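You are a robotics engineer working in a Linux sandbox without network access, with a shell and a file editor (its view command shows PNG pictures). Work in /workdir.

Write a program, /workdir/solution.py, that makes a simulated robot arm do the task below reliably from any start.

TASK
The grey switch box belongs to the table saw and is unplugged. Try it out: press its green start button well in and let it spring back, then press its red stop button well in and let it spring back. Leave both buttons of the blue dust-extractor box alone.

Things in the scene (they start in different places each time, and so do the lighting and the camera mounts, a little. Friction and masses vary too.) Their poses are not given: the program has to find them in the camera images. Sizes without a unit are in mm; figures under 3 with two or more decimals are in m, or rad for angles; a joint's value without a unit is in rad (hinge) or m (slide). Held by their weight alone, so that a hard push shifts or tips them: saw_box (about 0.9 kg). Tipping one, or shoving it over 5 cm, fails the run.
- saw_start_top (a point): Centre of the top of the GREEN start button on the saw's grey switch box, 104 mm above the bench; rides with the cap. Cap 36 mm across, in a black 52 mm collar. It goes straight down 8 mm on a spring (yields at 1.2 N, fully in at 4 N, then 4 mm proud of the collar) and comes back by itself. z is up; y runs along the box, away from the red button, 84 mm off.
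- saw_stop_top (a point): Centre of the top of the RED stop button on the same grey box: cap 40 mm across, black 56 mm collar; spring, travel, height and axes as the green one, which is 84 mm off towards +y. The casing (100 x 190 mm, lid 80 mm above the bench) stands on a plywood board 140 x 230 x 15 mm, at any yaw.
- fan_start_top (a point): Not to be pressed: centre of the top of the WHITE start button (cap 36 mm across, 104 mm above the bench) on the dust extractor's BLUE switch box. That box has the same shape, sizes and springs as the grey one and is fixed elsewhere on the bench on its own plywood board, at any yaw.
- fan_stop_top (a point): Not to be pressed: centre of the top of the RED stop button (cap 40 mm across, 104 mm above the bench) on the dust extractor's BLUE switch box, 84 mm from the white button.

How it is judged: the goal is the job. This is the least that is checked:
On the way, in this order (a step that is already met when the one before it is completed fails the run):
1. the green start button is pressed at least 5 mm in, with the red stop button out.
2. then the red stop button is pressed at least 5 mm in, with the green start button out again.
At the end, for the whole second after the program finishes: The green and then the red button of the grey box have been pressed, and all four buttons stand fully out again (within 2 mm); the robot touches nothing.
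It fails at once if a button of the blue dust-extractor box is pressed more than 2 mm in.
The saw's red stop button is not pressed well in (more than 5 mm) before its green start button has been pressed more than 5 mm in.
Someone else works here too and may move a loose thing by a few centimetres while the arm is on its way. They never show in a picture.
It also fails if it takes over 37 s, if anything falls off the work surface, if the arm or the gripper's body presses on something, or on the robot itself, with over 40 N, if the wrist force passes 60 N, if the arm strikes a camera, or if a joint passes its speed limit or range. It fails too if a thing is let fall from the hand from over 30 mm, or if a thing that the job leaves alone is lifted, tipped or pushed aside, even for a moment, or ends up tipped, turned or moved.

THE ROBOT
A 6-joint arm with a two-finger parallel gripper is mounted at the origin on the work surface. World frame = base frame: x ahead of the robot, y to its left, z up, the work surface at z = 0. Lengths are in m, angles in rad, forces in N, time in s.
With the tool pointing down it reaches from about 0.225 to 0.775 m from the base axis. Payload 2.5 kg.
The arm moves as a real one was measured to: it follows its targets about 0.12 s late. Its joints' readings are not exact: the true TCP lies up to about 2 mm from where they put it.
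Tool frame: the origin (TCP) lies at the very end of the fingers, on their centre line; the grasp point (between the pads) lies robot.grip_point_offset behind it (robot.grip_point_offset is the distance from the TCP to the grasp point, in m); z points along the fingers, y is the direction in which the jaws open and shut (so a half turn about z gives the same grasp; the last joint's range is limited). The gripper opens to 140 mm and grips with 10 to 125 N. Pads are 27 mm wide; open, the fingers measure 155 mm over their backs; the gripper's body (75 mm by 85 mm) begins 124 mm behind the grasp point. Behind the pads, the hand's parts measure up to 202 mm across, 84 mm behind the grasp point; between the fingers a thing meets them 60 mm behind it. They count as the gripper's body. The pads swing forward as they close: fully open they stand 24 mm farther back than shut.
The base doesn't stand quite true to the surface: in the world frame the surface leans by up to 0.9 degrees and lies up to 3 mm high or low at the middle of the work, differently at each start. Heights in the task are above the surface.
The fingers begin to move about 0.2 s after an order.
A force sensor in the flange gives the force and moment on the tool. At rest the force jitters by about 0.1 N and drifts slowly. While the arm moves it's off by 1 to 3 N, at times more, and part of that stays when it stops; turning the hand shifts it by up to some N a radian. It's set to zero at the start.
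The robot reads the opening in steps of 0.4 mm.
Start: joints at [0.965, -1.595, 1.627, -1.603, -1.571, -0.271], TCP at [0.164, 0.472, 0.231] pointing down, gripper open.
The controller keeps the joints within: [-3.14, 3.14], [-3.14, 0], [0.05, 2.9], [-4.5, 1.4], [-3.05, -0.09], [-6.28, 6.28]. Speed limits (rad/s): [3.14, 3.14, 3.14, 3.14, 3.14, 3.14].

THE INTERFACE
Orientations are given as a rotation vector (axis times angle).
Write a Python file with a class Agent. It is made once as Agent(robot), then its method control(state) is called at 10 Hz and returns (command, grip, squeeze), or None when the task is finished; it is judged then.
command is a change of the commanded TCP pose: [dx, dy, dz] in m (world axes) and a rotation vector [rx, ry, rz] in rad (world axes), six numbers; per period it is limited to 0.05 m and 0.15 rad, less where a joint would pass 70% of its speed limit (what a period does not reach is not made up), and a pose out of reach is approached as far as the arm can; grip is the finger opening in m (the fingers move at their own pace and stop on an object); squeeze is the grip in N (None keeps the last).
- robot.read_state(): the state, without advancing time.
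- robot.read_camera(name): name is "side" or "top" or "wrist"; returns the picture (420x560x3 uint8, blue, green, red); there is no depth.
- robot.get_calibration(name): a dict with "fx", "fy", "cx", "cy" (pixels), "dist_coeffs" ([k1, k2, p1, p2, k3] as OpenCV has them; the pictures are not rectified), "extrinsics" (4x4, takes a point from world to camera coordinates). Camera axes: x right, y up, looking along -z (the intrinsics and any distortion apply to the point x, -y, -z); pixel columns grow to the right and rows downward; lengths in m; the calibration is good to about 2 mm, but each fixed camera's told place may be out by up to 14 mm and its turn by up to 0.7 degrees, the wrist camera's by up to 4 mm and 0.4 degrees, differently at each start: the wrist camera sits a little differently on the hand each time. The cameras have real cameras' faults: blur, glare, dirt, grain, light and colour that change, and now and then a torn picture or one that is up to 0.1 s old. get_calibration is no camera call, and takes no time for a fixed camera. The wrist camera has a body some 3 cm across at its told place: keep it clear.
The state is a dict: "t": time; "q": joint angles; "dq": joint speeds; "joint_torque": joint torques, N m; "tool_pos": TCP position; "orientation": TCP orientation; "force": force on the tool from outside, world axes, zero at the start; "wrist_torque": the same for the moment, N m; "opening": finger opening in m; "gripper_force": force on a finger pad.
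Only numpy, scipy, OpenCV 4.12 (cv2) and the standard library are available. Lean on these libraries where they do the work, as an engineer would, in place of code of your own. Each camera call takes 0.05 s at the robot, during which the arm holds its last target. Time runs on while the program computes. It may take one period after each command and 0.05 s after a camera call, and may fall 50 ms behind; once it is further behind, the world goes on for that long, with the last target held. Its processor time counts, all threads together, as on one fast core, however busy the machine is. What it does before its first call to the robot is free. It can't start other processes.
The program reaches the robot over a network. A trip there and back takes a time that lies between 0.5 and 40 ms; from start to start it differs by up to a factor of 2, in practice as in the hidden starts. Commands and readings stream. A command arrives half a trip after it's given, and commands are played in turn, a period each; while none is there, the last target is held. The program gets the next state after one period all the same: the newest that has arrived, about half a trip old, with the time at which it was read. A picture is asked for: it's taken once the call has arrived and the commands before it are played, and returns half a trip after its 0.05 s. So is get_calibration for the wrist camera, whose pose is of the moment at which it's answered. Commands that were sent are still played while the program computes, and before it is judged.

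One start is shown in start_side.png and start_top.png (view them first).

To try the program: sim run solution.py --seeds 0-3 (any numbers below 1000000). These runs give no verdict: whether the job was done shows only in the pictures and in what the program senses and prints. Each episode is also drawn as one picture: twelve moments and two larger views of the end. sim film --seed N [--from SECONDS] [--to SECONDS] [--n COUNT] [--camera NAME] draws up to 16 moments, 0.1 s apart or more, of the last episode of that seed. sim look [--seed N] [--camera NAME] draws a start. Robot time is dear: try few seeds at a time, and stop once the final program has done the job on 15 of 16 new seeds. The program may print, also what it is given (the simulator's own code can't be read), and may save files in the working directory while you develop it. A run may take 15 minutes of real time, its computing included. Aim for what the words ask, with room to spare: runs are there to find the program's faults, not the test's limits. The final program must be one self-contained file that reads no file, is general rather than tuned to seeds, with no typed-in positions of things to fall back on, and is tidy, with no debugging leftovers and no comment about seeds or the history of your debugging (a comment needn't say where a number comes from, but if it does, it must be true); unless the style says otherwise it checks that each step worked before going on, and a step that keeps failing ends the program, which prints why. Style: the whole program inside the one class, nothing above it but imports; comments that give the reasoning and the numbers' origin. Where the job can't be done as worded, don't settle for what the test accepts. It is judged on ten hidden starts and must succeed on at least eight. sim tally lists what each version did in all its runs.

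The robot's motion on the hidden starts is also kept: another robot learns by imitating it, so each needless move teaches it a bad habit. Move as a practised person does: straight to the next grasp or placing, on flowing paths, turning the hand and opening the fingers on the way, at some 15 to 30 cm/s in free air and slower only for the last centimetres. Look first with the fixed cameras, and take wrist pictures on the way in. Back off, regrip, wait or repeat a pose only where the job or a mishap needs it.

View /workdir/start_side.png

View /workdir/start_top.png

```bash
cd /workdir; ls -la; sim --help; sim run --help; sim look --help; sim film --help; nproc
```

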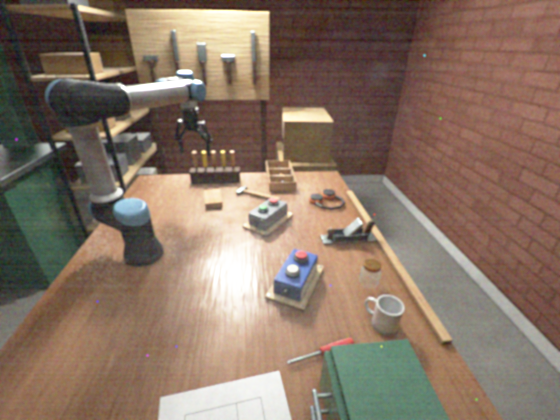

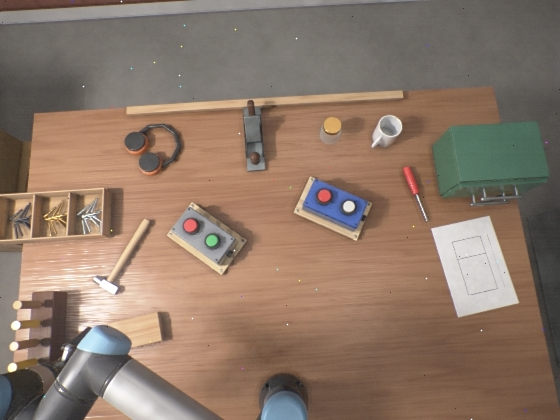

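```text
total 632
drwxr-xr-x  3 agent agent   4096 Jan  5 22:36 .
drwxr-xr-x 23 root  root    4096 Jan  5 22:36 ..
drwxr-xr-x  2 agent agent   4096 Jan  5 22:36 pics
-rw-r--r--  1 agent agent 330068 Jan  1  1970 start_side.png
-rw-r--r--  1 agent agent 299220 Jan  1  1970 start_top.png
usage: sim [-h] {run,look,film,tally} ...

positional arguments:
  {run,look,film,tally}

options:
  -h, --help            show this help message and exit
usage: sim run [-h] [--seeds SEEDS] [--film] program

positional arguments:
  program

options:
  -h, --help     show this help message and exit
  --seeds SEEDS
  --film
usage: sim look [-h] [--seed SEED] [--camera CAMERA]

options:
  -h, --help       show this help message and exit
  --seed SEED
  --camera CAMERA
usage: sim film [-h] [--seed SEED] [--from START] [--to STOP] [--n N]
                [--camera CAMERA]

options:
  -h, --help       show this help message and exit
  --seed SEED
  --from START
  --to STOP
  --n N
  --camera CAMERA
4
```

```bash
cd /workdir; mkdir -p dev; cat > dev/cap.py <<'E'
import numpy as np, cv2, pickle, time
class Agent:
    def __init__(s, robot):
        s.r=robot
    def control(s, st):
        d={'st':st}
        for n in ('top','side','wrist'):
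            d[n]=s.r.read_camera(n); d[n+'_c']=s.r.get_calibration(n)
        k=int(time.time()*1000)%100000000
        pickle.dump(d,open(f'/workdir/dev/cap_{k}.pkl','wb'))
        np.set_printoptions(precision=4,suppress=True)
        print(k,st, s.r.grip_point_offset, [x for x in dir(s.r) if x[0]!='_'])
        for n in ('top','side','wrist'):
            print(n,d[n+'_c'], np.linalg.inv(np.array(d[n+'_c']['extrinsics'])))
        print(s.r.read_state()['t'])
        return None
E
sim run dev/cap.py --seeds 0-1; ls dev pics; for s in 1 2 3 4 5 6 7 8 9 10 11 12; do sim look --seed $s --camera top; done; sim look --seed 1 --camera wrist
```

```text
seed 0: ran (1.47 s)
  peaks (forces smoothed over 0.04 s; joint_speed as a share of its limit): {'wrist_N': 0.02, 'joint_speed': 0.0}
  printed:
    88586754 {'t': 0.0, 'q': array([ 0.9647, -1.5945,  1.6272, -1.6035, -1.5708, -0.2713]), 'dq': array([ 0.0012, -0.0009, -0.003 , -0.0011, -0.0024, -0.0001]), 'joint_torque': array([  0.0401, -22.7893, -23.6727,  -2.6872,  -0.0283,   0.0251]), 'tool_pos': array([0.1643, 0.4722, 0.2312]), 'orientation': array([ 2.5605,  1.8203, -0.    ]), 'force': array([0., 0., 0.]), 'wrist_torque': array([-0.    , -0.0004,  0.0002]), 'gripper_force': 0.0, 'opening': 0.139875} 0.0188 ['IKError', 'get_calibration', 'grip_point_offset', 'read_camera', 'read_state']
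    top {'fx': 381.28125, 'fy': 380.2575, 'cx': 281.46875, 'cy': 217.27875, 'dist_coeffs': array([-0.0518,  0.0537,  0.0002,  0.0013, -0.0175]), 'extrinsics': array([[ 0.0161, -0.9999, -0.0053, -0.0284],
           [ 0.9763,  0.0146,  0.2159, -0.5742],
           [-0.2158, -0.0086,  0.9764, -1.1774],
           [ 0.    ,  0.    ,  0.    ,  1.    ]])} [[ 0.0161  0.9763 -0.2158  0.3069]
     [-0.9999  0.0146 -0.0086 -0.0302]
     [-0.0053  0.2159  0.9764  1.2735]
     [ 0.      0.      0.      1.    ]]
    side {'fx': 292.25, 'fy': 292.25, 'cx': 282.75, 'cy': 216.0, 'dist_coeffs': array([-0.0299,  0.    ,  0.    ,  0.    ,  0.    ]), 'extrinsics': array([[ 0.9902, -0.138 , -0.02  , -0.547 ],
           [ 0.0892,  0.5165,  0.8516, -0.157 ],
           [-0.1072, -0.8451,  0.5237, -1.1858],
           [ 0.    ,  0.    ,  0.    ,  1.    ]])} [[ 0.9902  0.0892 -0.1072  0.4286]
     [-0.138   0.5165 -0.8451 -0.9965]
     [-0.02    0.8516  0.5237  0.7439]
     [ 0.      0.      0.      1.    ]]
    wrist {'fx': 378.34999999999997, 'fy': 378.175, 'cx': 280.375, 'cy': 209.85, 'dist_coeffs': array([-0.028 ,  0.0185,  0.    ,  0.    ,  0.    ]), 'extrinsics': array([[ 0.9447, -0.3281, -0.0003, -0.0243],
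           [ 0.321 ,  0.9246, -0.2053, -0.4626],
           [ 0.0676,  0.1939,  0.9787, -0.5631],
           [ 0.    ,  0.    ,  0.    ,  1.    ]])} [[ 0.9447  0.321   0.0676  0.2095]
     [-0.3281  0.9246  0.1939  0.5289]
     [-0.0003 -0.2053  0.9787  0.4561]
     [ 0.      0.      0.      1.    ]]
    0.175
seed 1: ran (1.49 s)
  peaks (forces smoothed over 0.04 s; joint_speed as a share of its limit): {'wrist_N': 0.02, 'joint_speed': 0.0}
  printed:
    88586785 {'t': 0.0, 'q': array([ 0.9647, -1.5945,  1.6272, -1.6035, -1.5708, -0.2713]), 'dq': array([-0.0005,  0.0004, -0.0021, -0.0001,  0.0029,  0.0024]), 'joint_torque': array([ -0.2932, -22.2487, -23.6782,  -2.7057,   0.0319,   0.0586]), 'tool_pos': array([0.1643, 0.4723, 0.2312]), 'orientation': array([2.5605, 1.8203, 0.    ]), 'force': array([0., 0., 0.]), 'wrist_torque': array([0.0045, 0.003 , 0.0017]), 'gripper_force': 0.0, 'opening': 0.139875} 0.0188 ['IKError', 'get_calibration', 'grip_point_offset', 'read_camera', 'read_state']
    top {'fx': 381.28125, 'fy': 380.2575, 'cx': 281.46875, 'cy': 217.27875, 'dist_coeffs': array([-0.0518,  0.0537,  0.0002,  0.0013, -0.0175]), 'extrinsics': array([[-0.1108, -0.9938, -0.0041,  0.0448],
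           [ 0.9712, -0.1091,  0.2119, -0.5667],
           [-0.211 ,  0.0195,  0.9773, -1.1553],
           [ 0.    ,  0.    ,  0.    ,  1.    ]])} [[-0.1108  0.9712 -0.211   0.3116]
     [-0.9938 -0.1091  0.0195  0.0052]
     [-0.0041  0.2119  0.9773  1.2493]
     [ 0.      0.      0.      1.    ]]
    side {'fx': 292.25, 'fy': 292.25, 'cx': 282.75, 'cy': 216.0, 'dist_coeffs': array([-0.0299,  0.    ,  0.    ,  0.    ,  0.    ]), 'extrinsics': array([[ 0.9942, -0.105 , -0.0218, -0.5397],
           [ 0.0736,  0.5197,  0.8512, -0.1541],
           [-0.078 , -0.8479,  0.5244, -1.1989],
           [ 0.    ,  0.    ,  0.    ,  1.    ]])} [[ 0.9942  0.0736 -0.078   0.4544]
     [-0.105   0.5197 -0.8479 -0.993 ]
     [-0.0218  0.8512  0.5244  0.7481]
     [ 0.      0.      0.      1.    ]]
    wrist {'fx': 378.34999999999997, 'fy': 378.175, 'cx': 280.375, 'cy': 209.85, 'dist_coeffs': array([-0.028 ,  0.0185,  0.    ,  0.    ,  0.    ]), 'extrinsics': array([[ 0.9447, -0.3281, -0.0003, -0.0243],
           [ 0.321 ,  0.9246, -0.2053, -0.4626],
           [ 0.0676,  0.1939,  0.9787, -0.5631],
           [ 0.    ,  0.    ,  0.    ,  1.    ]])} [[ 0.9447  0.321   0.0676  0.2095]
     [-0.3281  0.9246  0.1939  0.5289]
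     [-0.0003 -0.2053  0.9787  0.4561]
     [ 0.      0.      0.      1.    ]]
    0.1917
2 run
dev:
cap.py
cap_88586754.pkl
cap_88586785.pkl

pics:
picture: /workdir/pics/look_1.png
picture: /workdir/pics/look_2.png
picture: /workdir/pics/look_3.png
picture: /workdir/pics/look_4.png
picture: /workdir/pics/look_5.png
picture: /workdir/pics/look_6.png
picture: /workdir/pics/look_7.png
picture: /workdir/pics/look_8.png
picture: /workdir/pics/look_9.png
picture: /workdir/pics/look_10.png
picture: /workdir/pics/look_11.png
picture: /workdir/pics/look_12.png
picture: /workdir/pics/look_13.png
```

```bash
cd /workdir; python3 -c "
import cv2,numpy as np
im=[cv2.imread(f'pics/look_{i}.png') for i in range(1,13)]
print(im[0].shape)
im=[cv2.resize(i,(560,420)) for i in im]
cv2.imwrite('dev/m.png',np.vstack([np.hstack(im[i*3:i*3+3]) for i in range(4)]))"
```

View /workdir/dev/m.png

View /workdir/pics/look_13.png

```text
(420, 560, 3)
```

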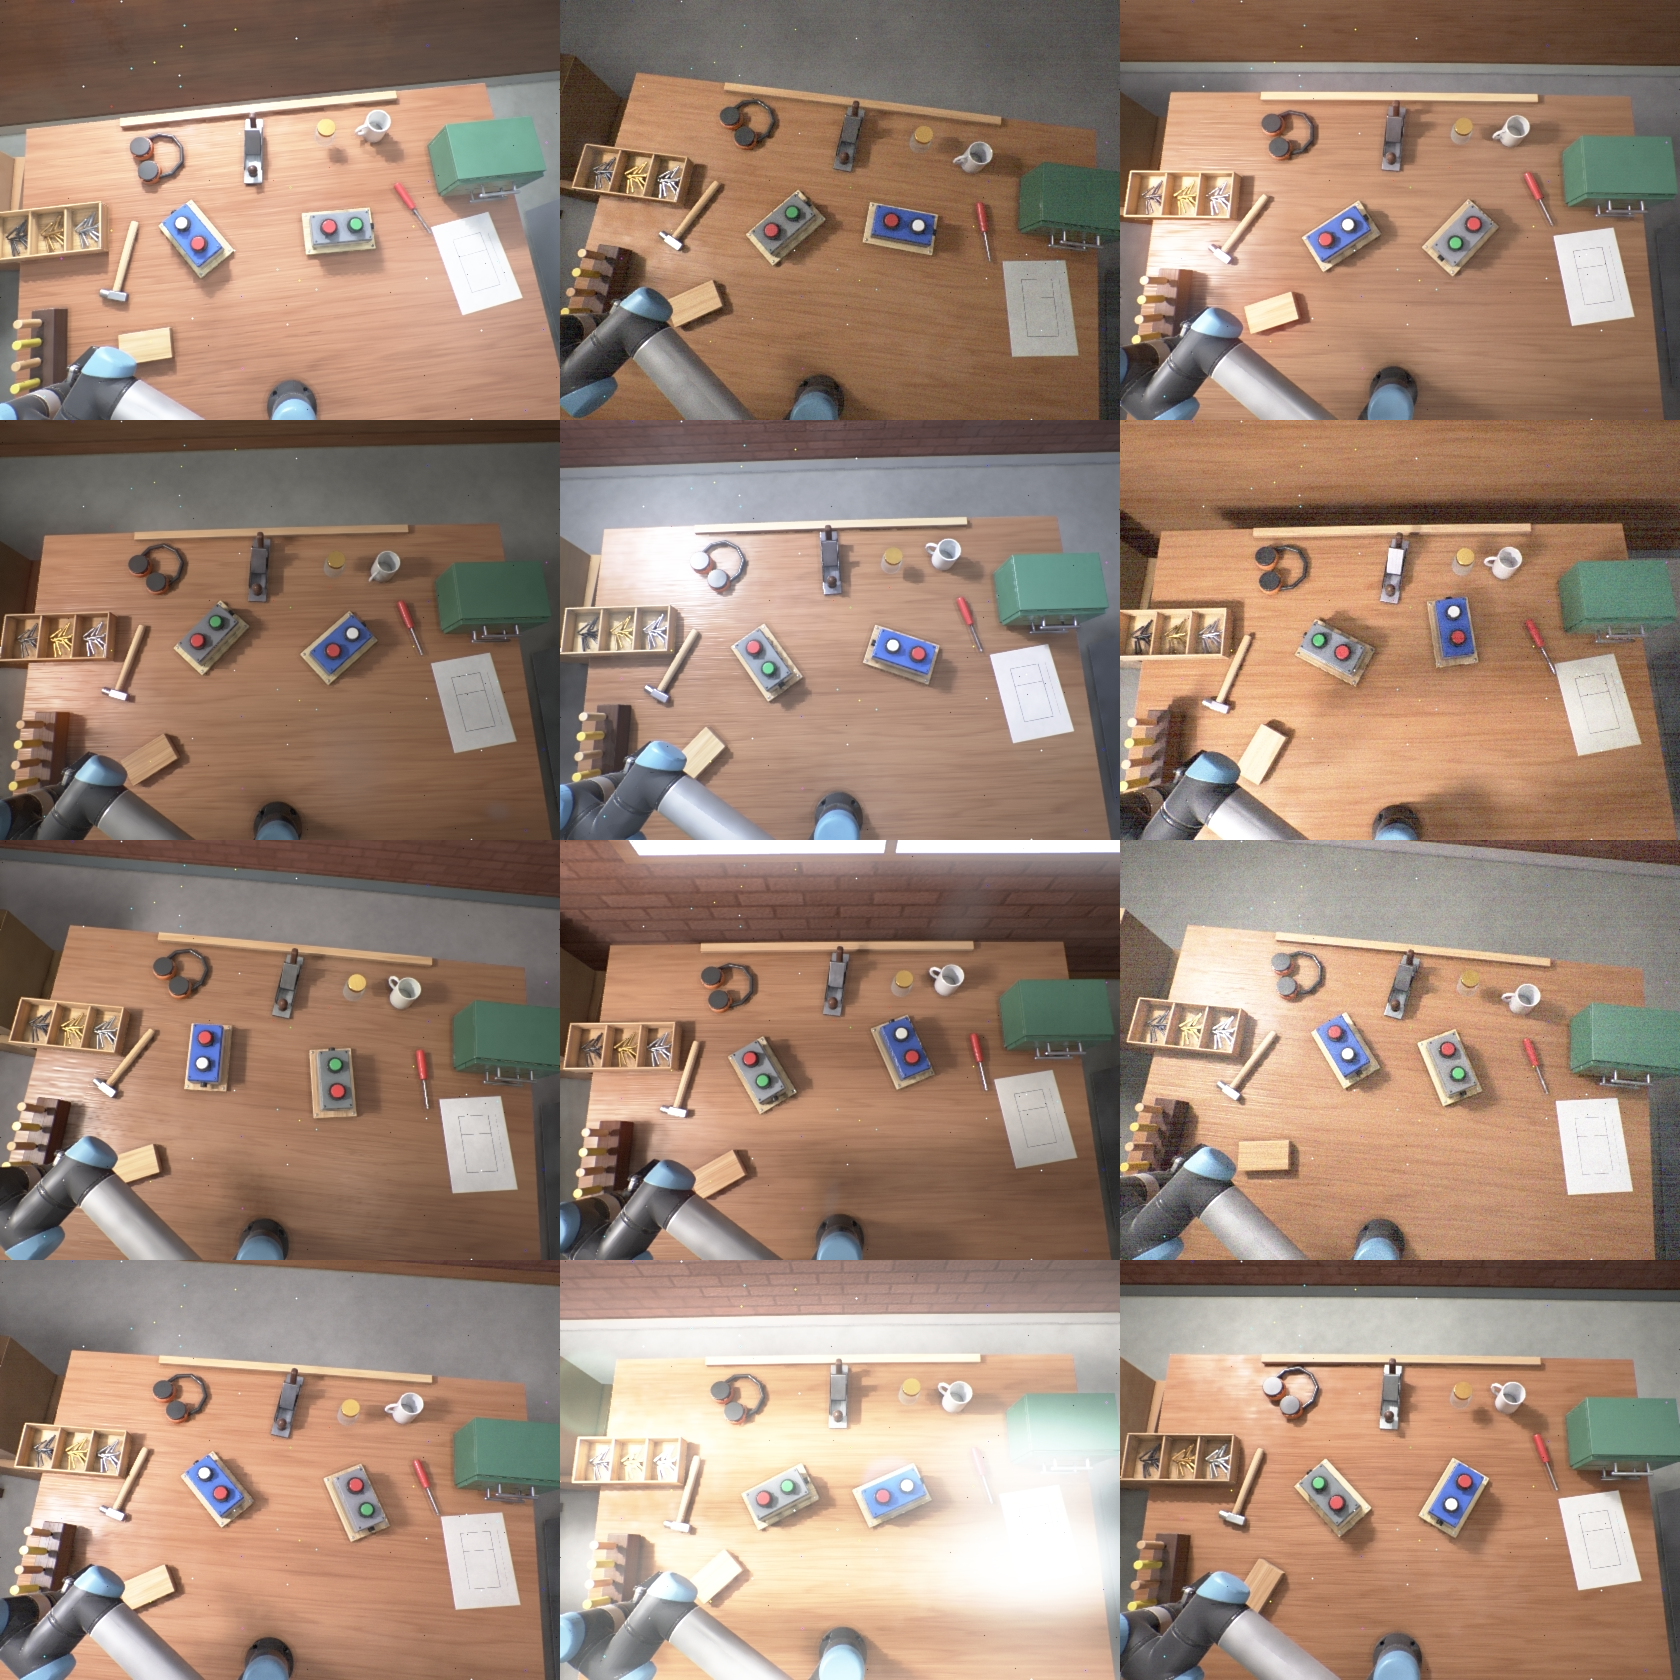

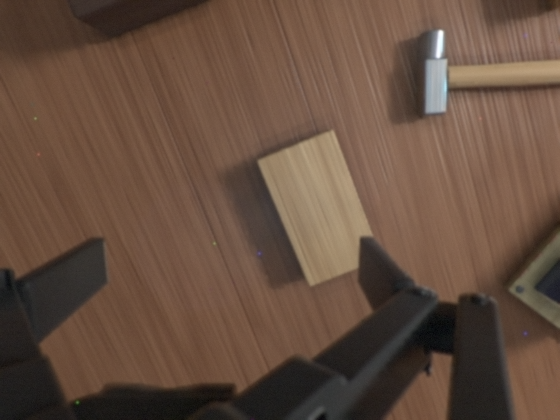

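```bash
cd /workdir; mkdir -p dev/top dev/side; for i in $(seq 1 12); do cp pics/look_$i.png dev/top/$i.png; done
for s in $(seq 13 60); do p=$(sim look --seed $s --camera top | awk '{print $2}'); mv $p dev/top/$s.png; done
for s in $(seq 1 12); do p=$(sim look --seed $s --camera side | awk '{print $2}'); mv $p dev/side/$s.png; done
python3 -c "
import cv2,numpy as np
im=[cv2.imread(f'dev/top/{i}.png')[150:310,140:420] for i in range(13,61)]
cv2.imwrite('dev/m.png',np.vstack([np.hstack(im[i*6:i*6+6]) for i in range(8)]))
im=[cv2.resize(cv2.imread(f'dev/side/{i}.png')[170:330,190:390],None,fx=2,fy=2) for i in range(1,13)]
cv2.imwrite('dev/m2.png',np.vstack([np.hstack(im[i*4:i*4+4]) for i in range(3)]))"; sim tally
```

View /workdir/dev/m.png

View /workdir/dev/m2.png

```text
version 1, dev/cap.py: 2 runs, on seeds 0-1; peak wrist force 0 N, highest fall 0 mm, largest shift of a thing to be left alone 0 mm
The program as it stands hasn't run.
```

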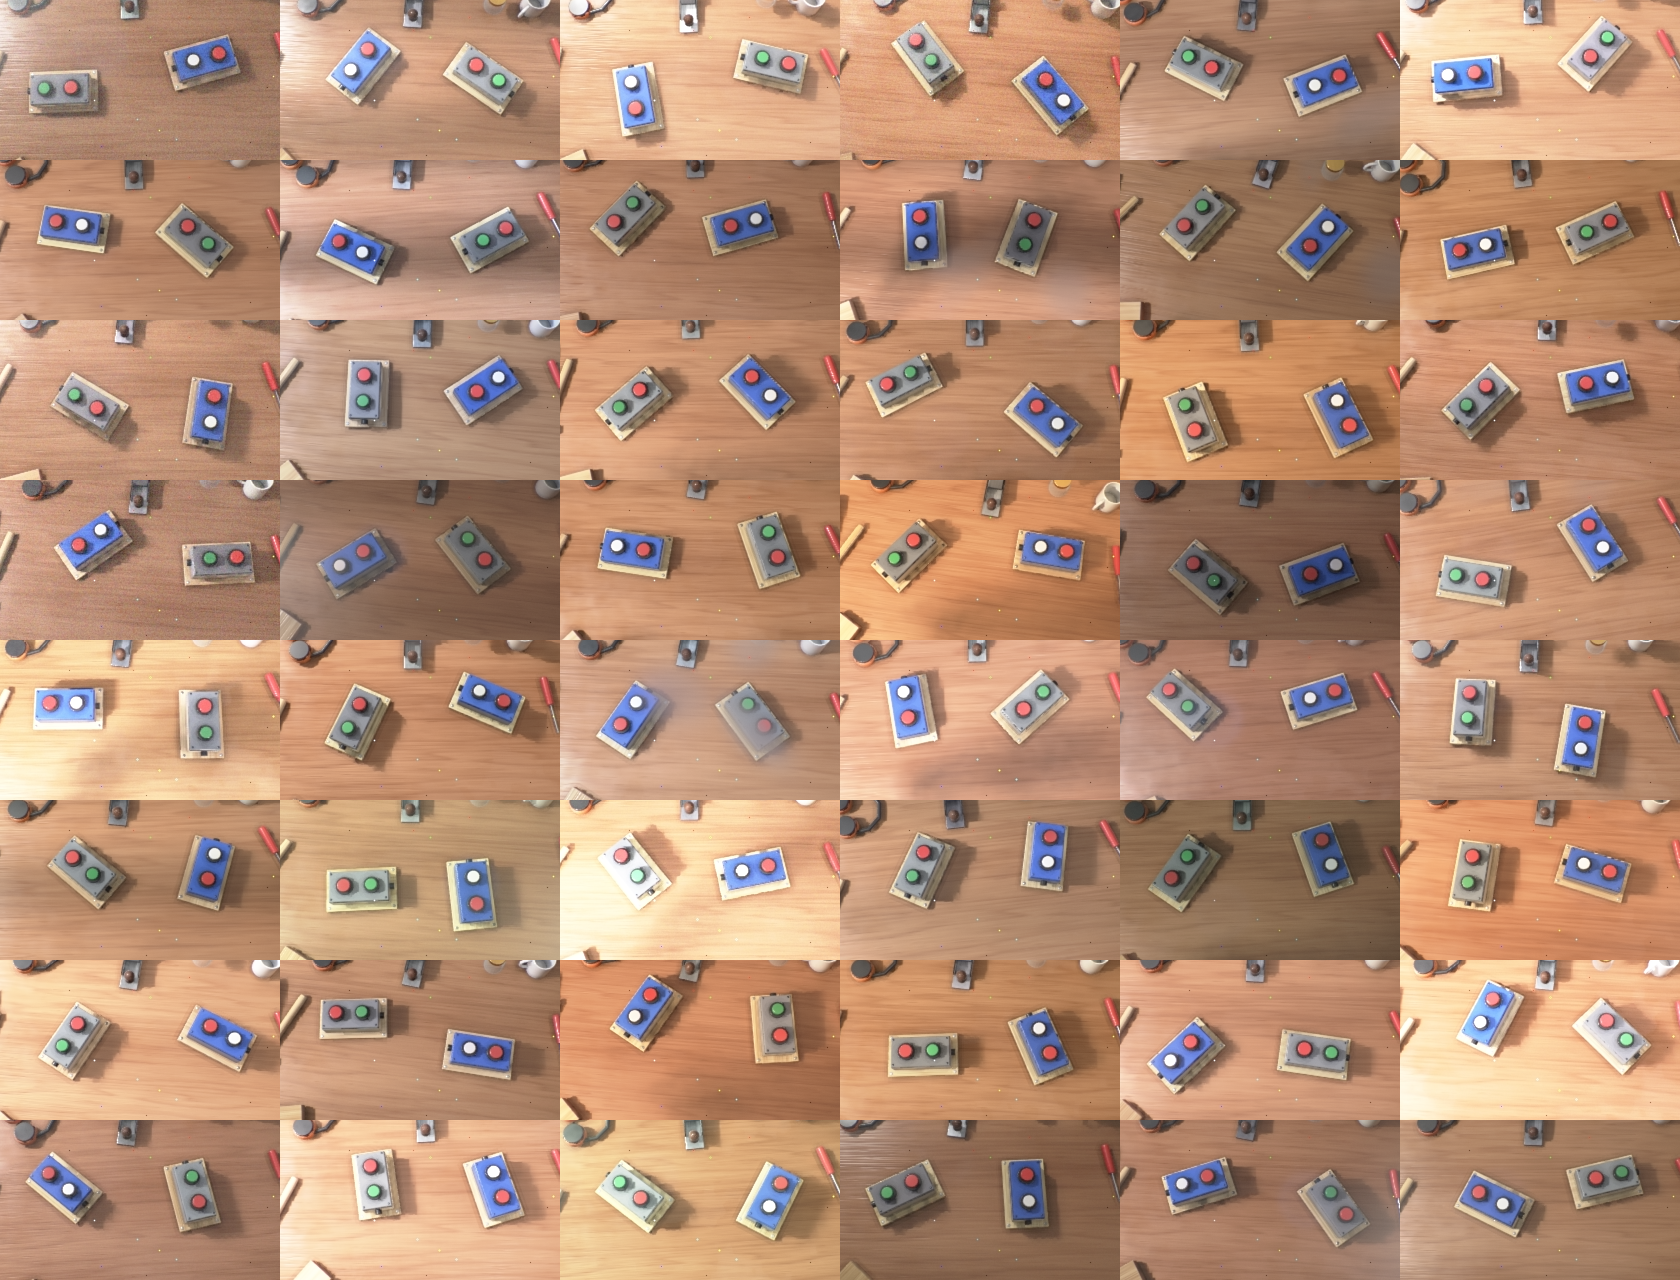

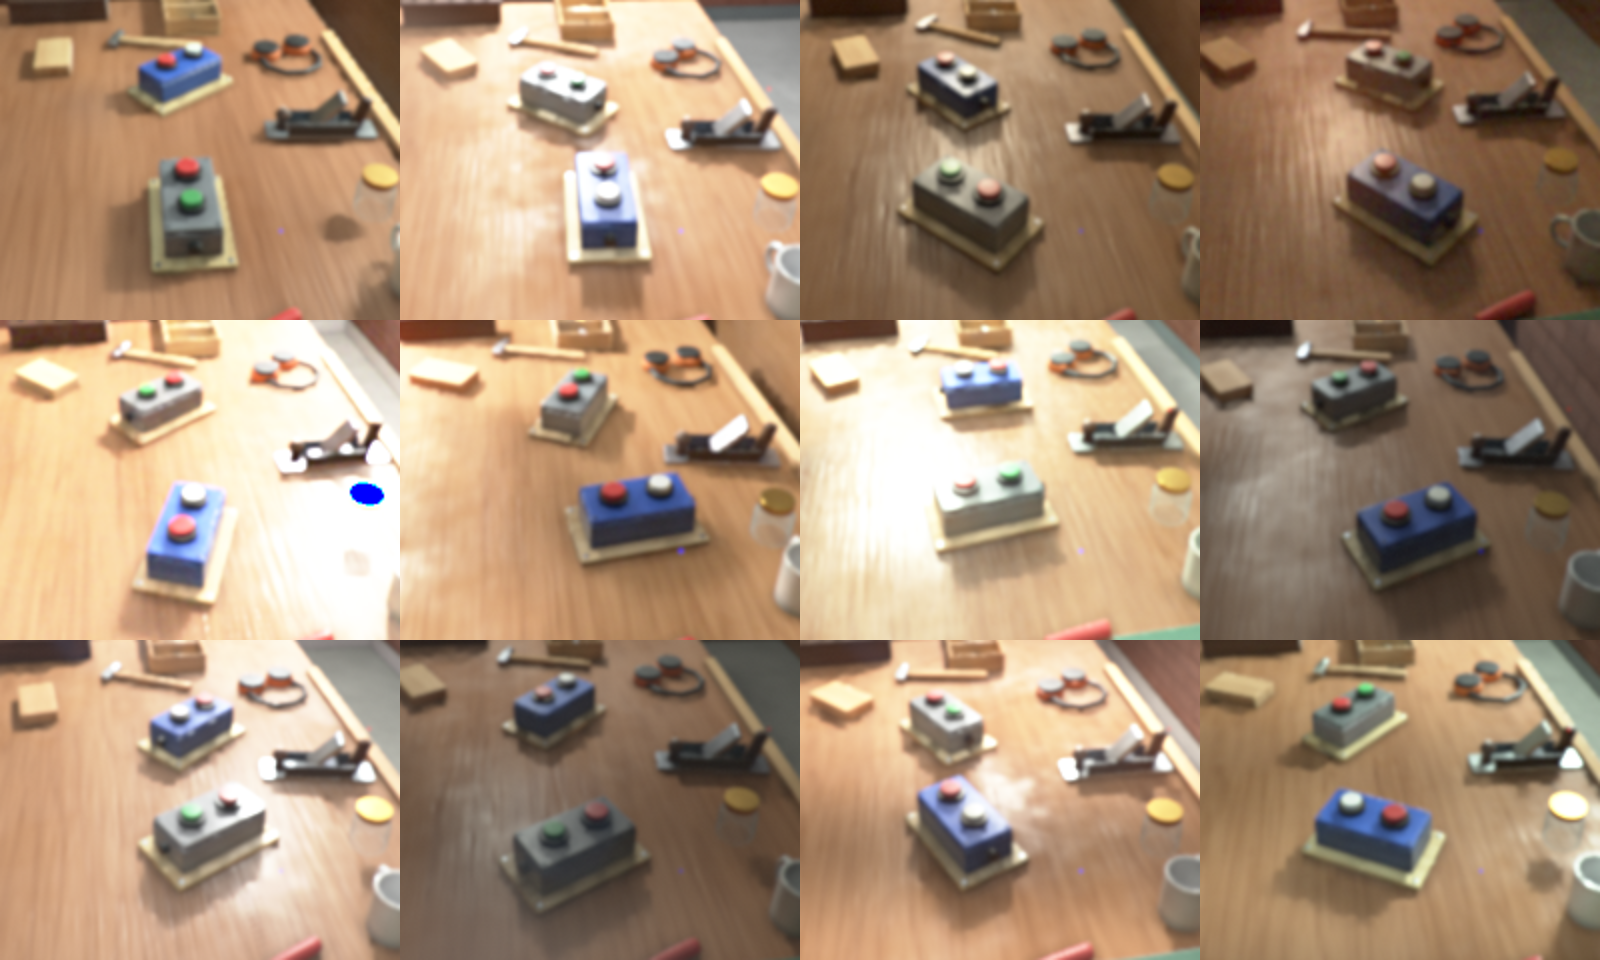

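```bash
cd /workdir; cat > dev/det.py <<'E'
import cv2,numpy as np,pickle,glob,time
def plan_view(img,cal,centre,half,res):
    n=2*int(round(half/res))+1
    origin=centre[:2]-res*(n//2)
    plane=np.array([[res,0,origin[0]],[0,res,origin[1]],[0,0,centre[2]],[0,0,1]])
    H=np.diag([1.,-1,-1])@np.asarray(cal['extrinsics'])[:3]@plane
    K=np.array([[cal['fx'],0,cal['cx']],[0,cal['fy'],cal['cy']],[0,0,1]])
    mx,my=cv2.initUndistortRectifyMap(K,np.asarray(cal['dist_coeffs'],float),np.linalg.inv(H),np.eye(3),(n,n),cv2.CV_32FC1)
    return cv2.remap(cv2.medianBlur(img,3),mx,my,cv2.INTER_LINEAR).astype(np.float32),origin
def spot(ch,r,res):
    m=int(np.ceil((r+0.016)/res)); y,x=np.mgrid[-m:m+1,-m:m+1]*res
    d=np.hypot(x,y); sec=np.floor(np.arctan2(y,x)/(np.pi/3))%6
    mean=lambda k: cv2.filter2D(ch,-1,(k/k.sum()).astype(np.float32))
    ring=(d>r+0.004)&(d<r+0.016)
    return mean(d<r)-np.max([mean(ring&(sec==i)) for i in range(6)],axis=0)
def pairs(view,origin,res):
    ch=view[...,1]-view[...,2]
    g=spot(ch,0.018,res); r=spot(-ch,0.02,res)
    def peaks(s):
        v,u=np.nonzero((s==cv2.dilate(s,np.ones((15,15),np.uint8)))&(s>2))
        return [(s[b,a],np.array([a,b])) for a,b in zip(u,v)]
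    out=[]
    R=peaks(r)
    for sg,pg in peaks(g):
        for sr,pr in R:
            d=np.linalg.norm(pg-pr)*res
            if abs(d-0.084)<0.012:
                ax=(pg-pr)*res/d; n=np.array([-ax[1],ax[0]])
                c=np.median([cv2.getRectSubPix(view,(3,3),tuple((pg+pr)/2+n*k/res)).mean((0,1)) for k in (-.03,-.02,0,.02,.03)],0)
                out.append((round(min(sg,sr)),round(sg),round(sr),round(d*1000),(origin+pg*res).round(3).tolist(),round(float((c[0]-c[2])/(c[0]+c[2]+1)),2)))
    return sorted(out,reverse=True)
if __name__=='__main__':
    d=pickle.load(open(sorted(glob.glob('dev/cap_*.pkl'))[0],'rb'))
    for cam,N in (('top',60),('side',12)):
      for i in range(1,N+1):
        im=cv2.imread(f'dev/{cam}/{i}.png'); t=time.process_time()
        v,o=plan_view(im,d[cam+'_c'],np.array([0.3,0,0.1]),0.7,0.003)
        print(cam,i,pairs(v,o,0.003)[:2],round(time.process_time()-t,3))
E
python3 dev/det.py
```

```text
top 1 [(67, 67, 104, 84, [0.549, -0.252], 0.07), (8, 8, 18, 90, [0.702, 0.357], -0.18)] 0.19
top 2 [(53, 53, 86, 87, [0.582, 0.138], -0.0), (3, 5, 3, 89, [0.75, 0.576], -0.08)] 0.169
top 3 [(72, 72, 100, 85, [0.489, -0.186], 0.02), (8, 13, 8, 94, [0.576, 0.66], -0.28)] 0.163
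top 4 [(51, 51, 89, 85, [0.615, 0.192], 0.0), (3, 3, 12, 87, [0.588, -0.447], -0.35)] 0.159
top 5 [(66, 66, 89, 82, [0.465, 0.21], 0.08), (4, 4, 7, 96, [0.582, 0.579], -0.12)] 0.156
top 6 [(77, 77, 108, 85, [0.555, 0.243], 0.04), (8, 8, 9, 95, [0.858, 0.339], -0.31)] 0.173
top 7 [(61, 61, 108, 81, [0.546, -0.189], 0.01), (4, 17, 4, 76, [0.45, 0.516], -0.15)] 0.163
top 8 [(67, 67, 100, 85, [0.489, 0.228], 0.01), (4, 9, 4, 83, [0.759, 0.39], -0.31)] 0.17
top 9 [(78, 78, 97, 85, [0.519, -0.198], -0.01), (8, 8, 14, 81, [0.534, -0.459], -0.29)] 0.18
top 10 [(62, 62, 102, 85, [0.468, -0.285], 0.03), (6, 9, 6, 81, [0.795, 0.27], -0.16)] 0.162
top 11 [(51, 51, 72, 82, [0.537, 0.153], 0.01), (7, 7, 8, 78, [0.606, 0.456], -0.18)] 0.162
top 12 [(71, 71, 104, 87, [0.546, 0.243], 0.02), (7, 7, 18, 95, [0.606, -0.495], -0.35)] 0.161
top 13 [(49, 49, 86, 84, [0.495, 0.285], 0.03), (4, 5, 4, 77, [0.021, 0.666], -0.03)] 0.165
top 14 [(77, 77, 102, 84, [0.531, -0.261], 0.03), (5, 5, 14, 92, [0.558, -0.486], -0.26)] 0.159
top 15 [(72, 72, 104, 83, [0.603, -0.213], 0.01), (7, 18, 7, 93, [0.597, -0.333], -0.26)] 0.163
top 16 [(53, 53, 80, 85, [0.588, 0.141], 0.0), (9, 9, 17, 95, [0.495, -0.465], -0.36)] 0.164
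top 17 [(68, 68, 111, 86, [0.6, 0.216], 0.02), (8, 8, 8, 86, [0.756, 0.342], -0.11)] 0.158
top 18 [(81, 81, 99, 83, [0.669, -0.228], 0.02), (5, 5, 7, 91, [0.597, -0.456], -0.3)] 0.167
top 19 [(52, 52, 88, 83, [0.519, -0.228], 0.01), (4, 4, 4, 75, [0.624, 0.627], -0.23)] 0.159
top 20 [(63, 63, 93, 82, [0.531, -0.213], 0.08), (5, 12, 5, 75, [0.177, 0.483], 0.2)] 0.155
top 21 [(45, 45, 85, 85, [0.645, 0.204], 0.0), (4, 4, 12, 92, [0.534, -0.444], -0.27)] 0.157
top 22 [(45, 45, 73, 84, [0.516, -0.156], 0.02), (3, 10, 3, 94, [0.798, 0.288], -0.07)] 0.16
top 23 [(52, 52, 78, 85, [0.636, 0.174], -0.01), (2, 9, 2, 77, [0.801, 0.252], -0.19)] 0.154
top 24 [(63, 63, 96, 80, [0.555, -0.162], -0.03), (4, 4, 17, 88, [0.585, -0.444], -0.4)] 0.159
top 25 [(61, 61, 97, 82, [0.54, 0.192], 0.01), (6, 6, 15, 92, [0.549, -0.456], -0.3)] 0.154
top 26 [(57, 57, 100, 84, [0.522, 0.165], 0.09), (4, 4, 12, 90, [0.555, -0.48], -0.27)] 0.159
top 27 [(61, 61, 112, 85, [0.501, 0.24], 0.01), (5, 8, 5, 81, [0.78, 0.363], -0.3)] 0.154
top 28 [(56, 56, 108, 83, [0.615, 0.21], 0.0), (4, 9, 4, 96, [0.84, 0.42], -0.34)] 0.163
top 29 [(63, 63, 106, 85, [0.507, 0.219], -0.08), (4, 10, 4, 87, [0.777, 0.312], -0.22)] 0.153
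top 30 [(51, 51, 97, 85, [0.507, 0.216], 0.02), (7, 7, 7, 95, [0.822, 0.453], -0.22)] 0.161
top 31 [(58, 58, 104, 84, [0.537, -0.234], -0.01), (10, 12, 10, 95, [0.567, -0.357], -0.24)] 0.156
top 32 [(40, 40, 76, 83, [0.6, -0.165], 0.01), (3, 4, 3, 78, [0.738, 0.699], -0.19)] 0.149
top 33 [(60, 60, 95, 85, [0.621, -0.231], 0.02), (5, 5, 7, 94, [0.213, 0.555], 0.2)] 0.15
top 34 [(74, 74, 106, 83, [0.528, 0.255], -0.09), (4, 4, 9, 90, [0.615, 0.675], -0.48)] 0.149
top 35 [(33, 33, 62, 85, [0.459, 0.129], 0.02)] 0.148
top 36 [(62, 62, 101, 88, [0.477, 0.249], 0.02), (4, 4, 5, 90, [0.282, 0.654], -0.17)] 0.163
top 37 [(56, 56, 105, 84, [0.492, -0.219], 0.03), (8, 8, 13, 81, [0.879, 0.33], -0.25)] 0.166
top 38 [(61, 61, 100, 86, [0.498, 0.213], 0.03), (12, 24, 12, 96, [0.603, -0.318], -0.32)] 0.159
top 39 [(34, 34, 39, 88, [0.582, -0.165], 0.04), (4, 5, 4, 92, [0.198, 0.57], 0.11)] 0.155
top 40 [(62, 62, 102, 87, [0.624, -0.213], 0.02), (8, 8, 8, 76, [0.561, 0.573], -0.12)] 0.164
top 41 [(47, 47, 89, 87, [0.567, 0.213], 0.02), (3, 5, 3, 84, [0.165, 0.498], 0.11)] 0.16
top 42 [(68, 68, 94, 81, [0.531, 0.216], 0.02), (4, 4, 10, 86, [0.531, -0.432], -0.33)] 0.164
top 43 [(56, 56, 101, 83, [0.546, 0.135], 0.03), (3, 13, 3, 93, [0.741, 0.333], -0.02)] 0.155
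top 44 [(61, 61, 95, 84, [0.513, 0.141], 0.02), (6, 6, 19, 92, [0.561, -0.495], -0.22)] 0.159
top 45 [(44, 44, 75, 85, [0.537, 0.183], 0.01), (8, 11, 8, 82, [0.789, 0.39], -0.31)] 0.165
top 46 [(56, 56, 110, 84, [0.537, 0.198], 0.03), (4, 8, 4, 86, [0.702, 0.429], -0.26)] 0.159
top 47 [(48, 48, 67, 86, [0.603, 0.222], 0.01)] 0.148
top 48 [(59, 59, 105, 84, [0.516, 0.213], -0.06), (6, 22, 6, 73, [0.459, 0.543], -0.23)] 0.153
top 49 [(68, 68, 103, 85, [0.504, 0.231], 0.02), (8, 13, 8, 85, [0.225, 0.549], 0.02)] 0.159
top 50 [(54, 54, 96, 84, [0.615, 0.174], 0.02), (5, 5, 19, 91, [0.501, -0.465], -0.35)] 0.161
top 51 [(56, 56, 102, 84, [0.63, -0.261], -0.07), (6, 13, 6, 75, [0.795, 0.282], -0.37)] 0.16
top 52 [(71, 71, 106, 87, [0.492, 0.132], -0.05), (4, 4, 15, 92, [0.558, -0.465], -0.38)] 0.153
top 53 [(65, 65, 114, 84, [0.492, -0.237], 0.01), (2, 16, 2, 78, [0.414, 0.258], 0.03)] 0.146
top 54 [(72, 72, 82, 83, [0.534, -0.285], 0.02), (9, 9, 12, 77, [0.891, 0.327], -0.21)] 0.159
top 55 [(55, 55, 86, 83, [0.606, -0.18], 0.02), (6, 8, 6, 94, [0.744, 0.309], 0.01)] 0.147
top 56 [(67, 67, 92, 85, [0.552, 0.132], 0.01), (15, 15, 20, 87, [0.636, 0.66], -0.16)] 0.161
top 57 [(63, 63, 93, 86, [0.582, 0.243], 0.01), (4, 10, 4, 92, [0.153, 0.489], 0.04)] 0.164
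top 58 [(52, 52, 77, 85, [0.546, 0.279], 0.0), (5, 5, 15, 95, [0.603, -0.444], -0.34)] 0.17
top 59 [(38, 38, 69, 84, [0.555, -0.234], 0.02), (6, 6, 6, 81, [0.792, 0.354], -0.26)] 0.163
top 60 [(42, 42, 91, 87, [0.624, -0.273], 0.01), (3, 10, 3, 79, [0.372, 0.492], -0.13)] 0.162
side 1 [(60, 60, 69, 87, [0.525, -0.282], 0.04), (12, 12, 13, 91, [0.867, 0.117], -0.29)] 0.154
side 2 [(13, 13, 18, 85, [0.549, 0.084], 0.0), (8, 8, 12, 89, [0.537, -0.567], -0.38)] 0.164
side 3 [(13, 13, 23, 87, [0.462, -0.198], -0.08), (6, 6, 7, 95, [0.771, 0.15], -0.29)] 0.151
side 4 [(9, 21, 9, 92, [0.621, 0.198], -0.25), (5, 5, 5, 83, [0.852, 0.213], -0.32)] 0.163
side 5 [(33, 51, 33, 77, [0.486, 0.153], -0.08), (11, 11, 73, 89, [0.57, -0.243], 0.33)] 0.17
side 6 [(55, 55, 62, 81, [0.573, 0.216], -0.07), (12, 12, 12, 95, [0.756, 0.171], -0.36)] 0.159
side 7 [(24, 33, 24, 90, [0.579, -0.168], 0.0), (7, 7, 11, 75, [0.675, 0.699], -0.19)] 0.16
side 8 [(14, 18, 14, 86, [0.474, 0.219], -0.13), (3, 4, 3, 93, [0.897, -0.09], -0.2)] 0.158
side 9 [(9, 38, 9, 80, [0.531, -0.219], -0.0), (5, 5, 8, 83, [0.831, -0.117], -0.12)] 0.155
side 10 [(16, 16, 22, 87, [0.465, -0.252], 0.01), (4, 4, 10, 93, [0.579, 0.252], 0.03)] 0.155
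side 11 [(28, 30, 28, 75, [0.498, 0.159], -0.04), (7, 7, 7, 92, [0.513, -0.555], -0.32)] 0.156
side 12 [(46, 48, 46, 87, [0.54, 0.252], 0.03), (8, 8, 18, 86, [0.903, 0.186], -0.22)] 0.158
```

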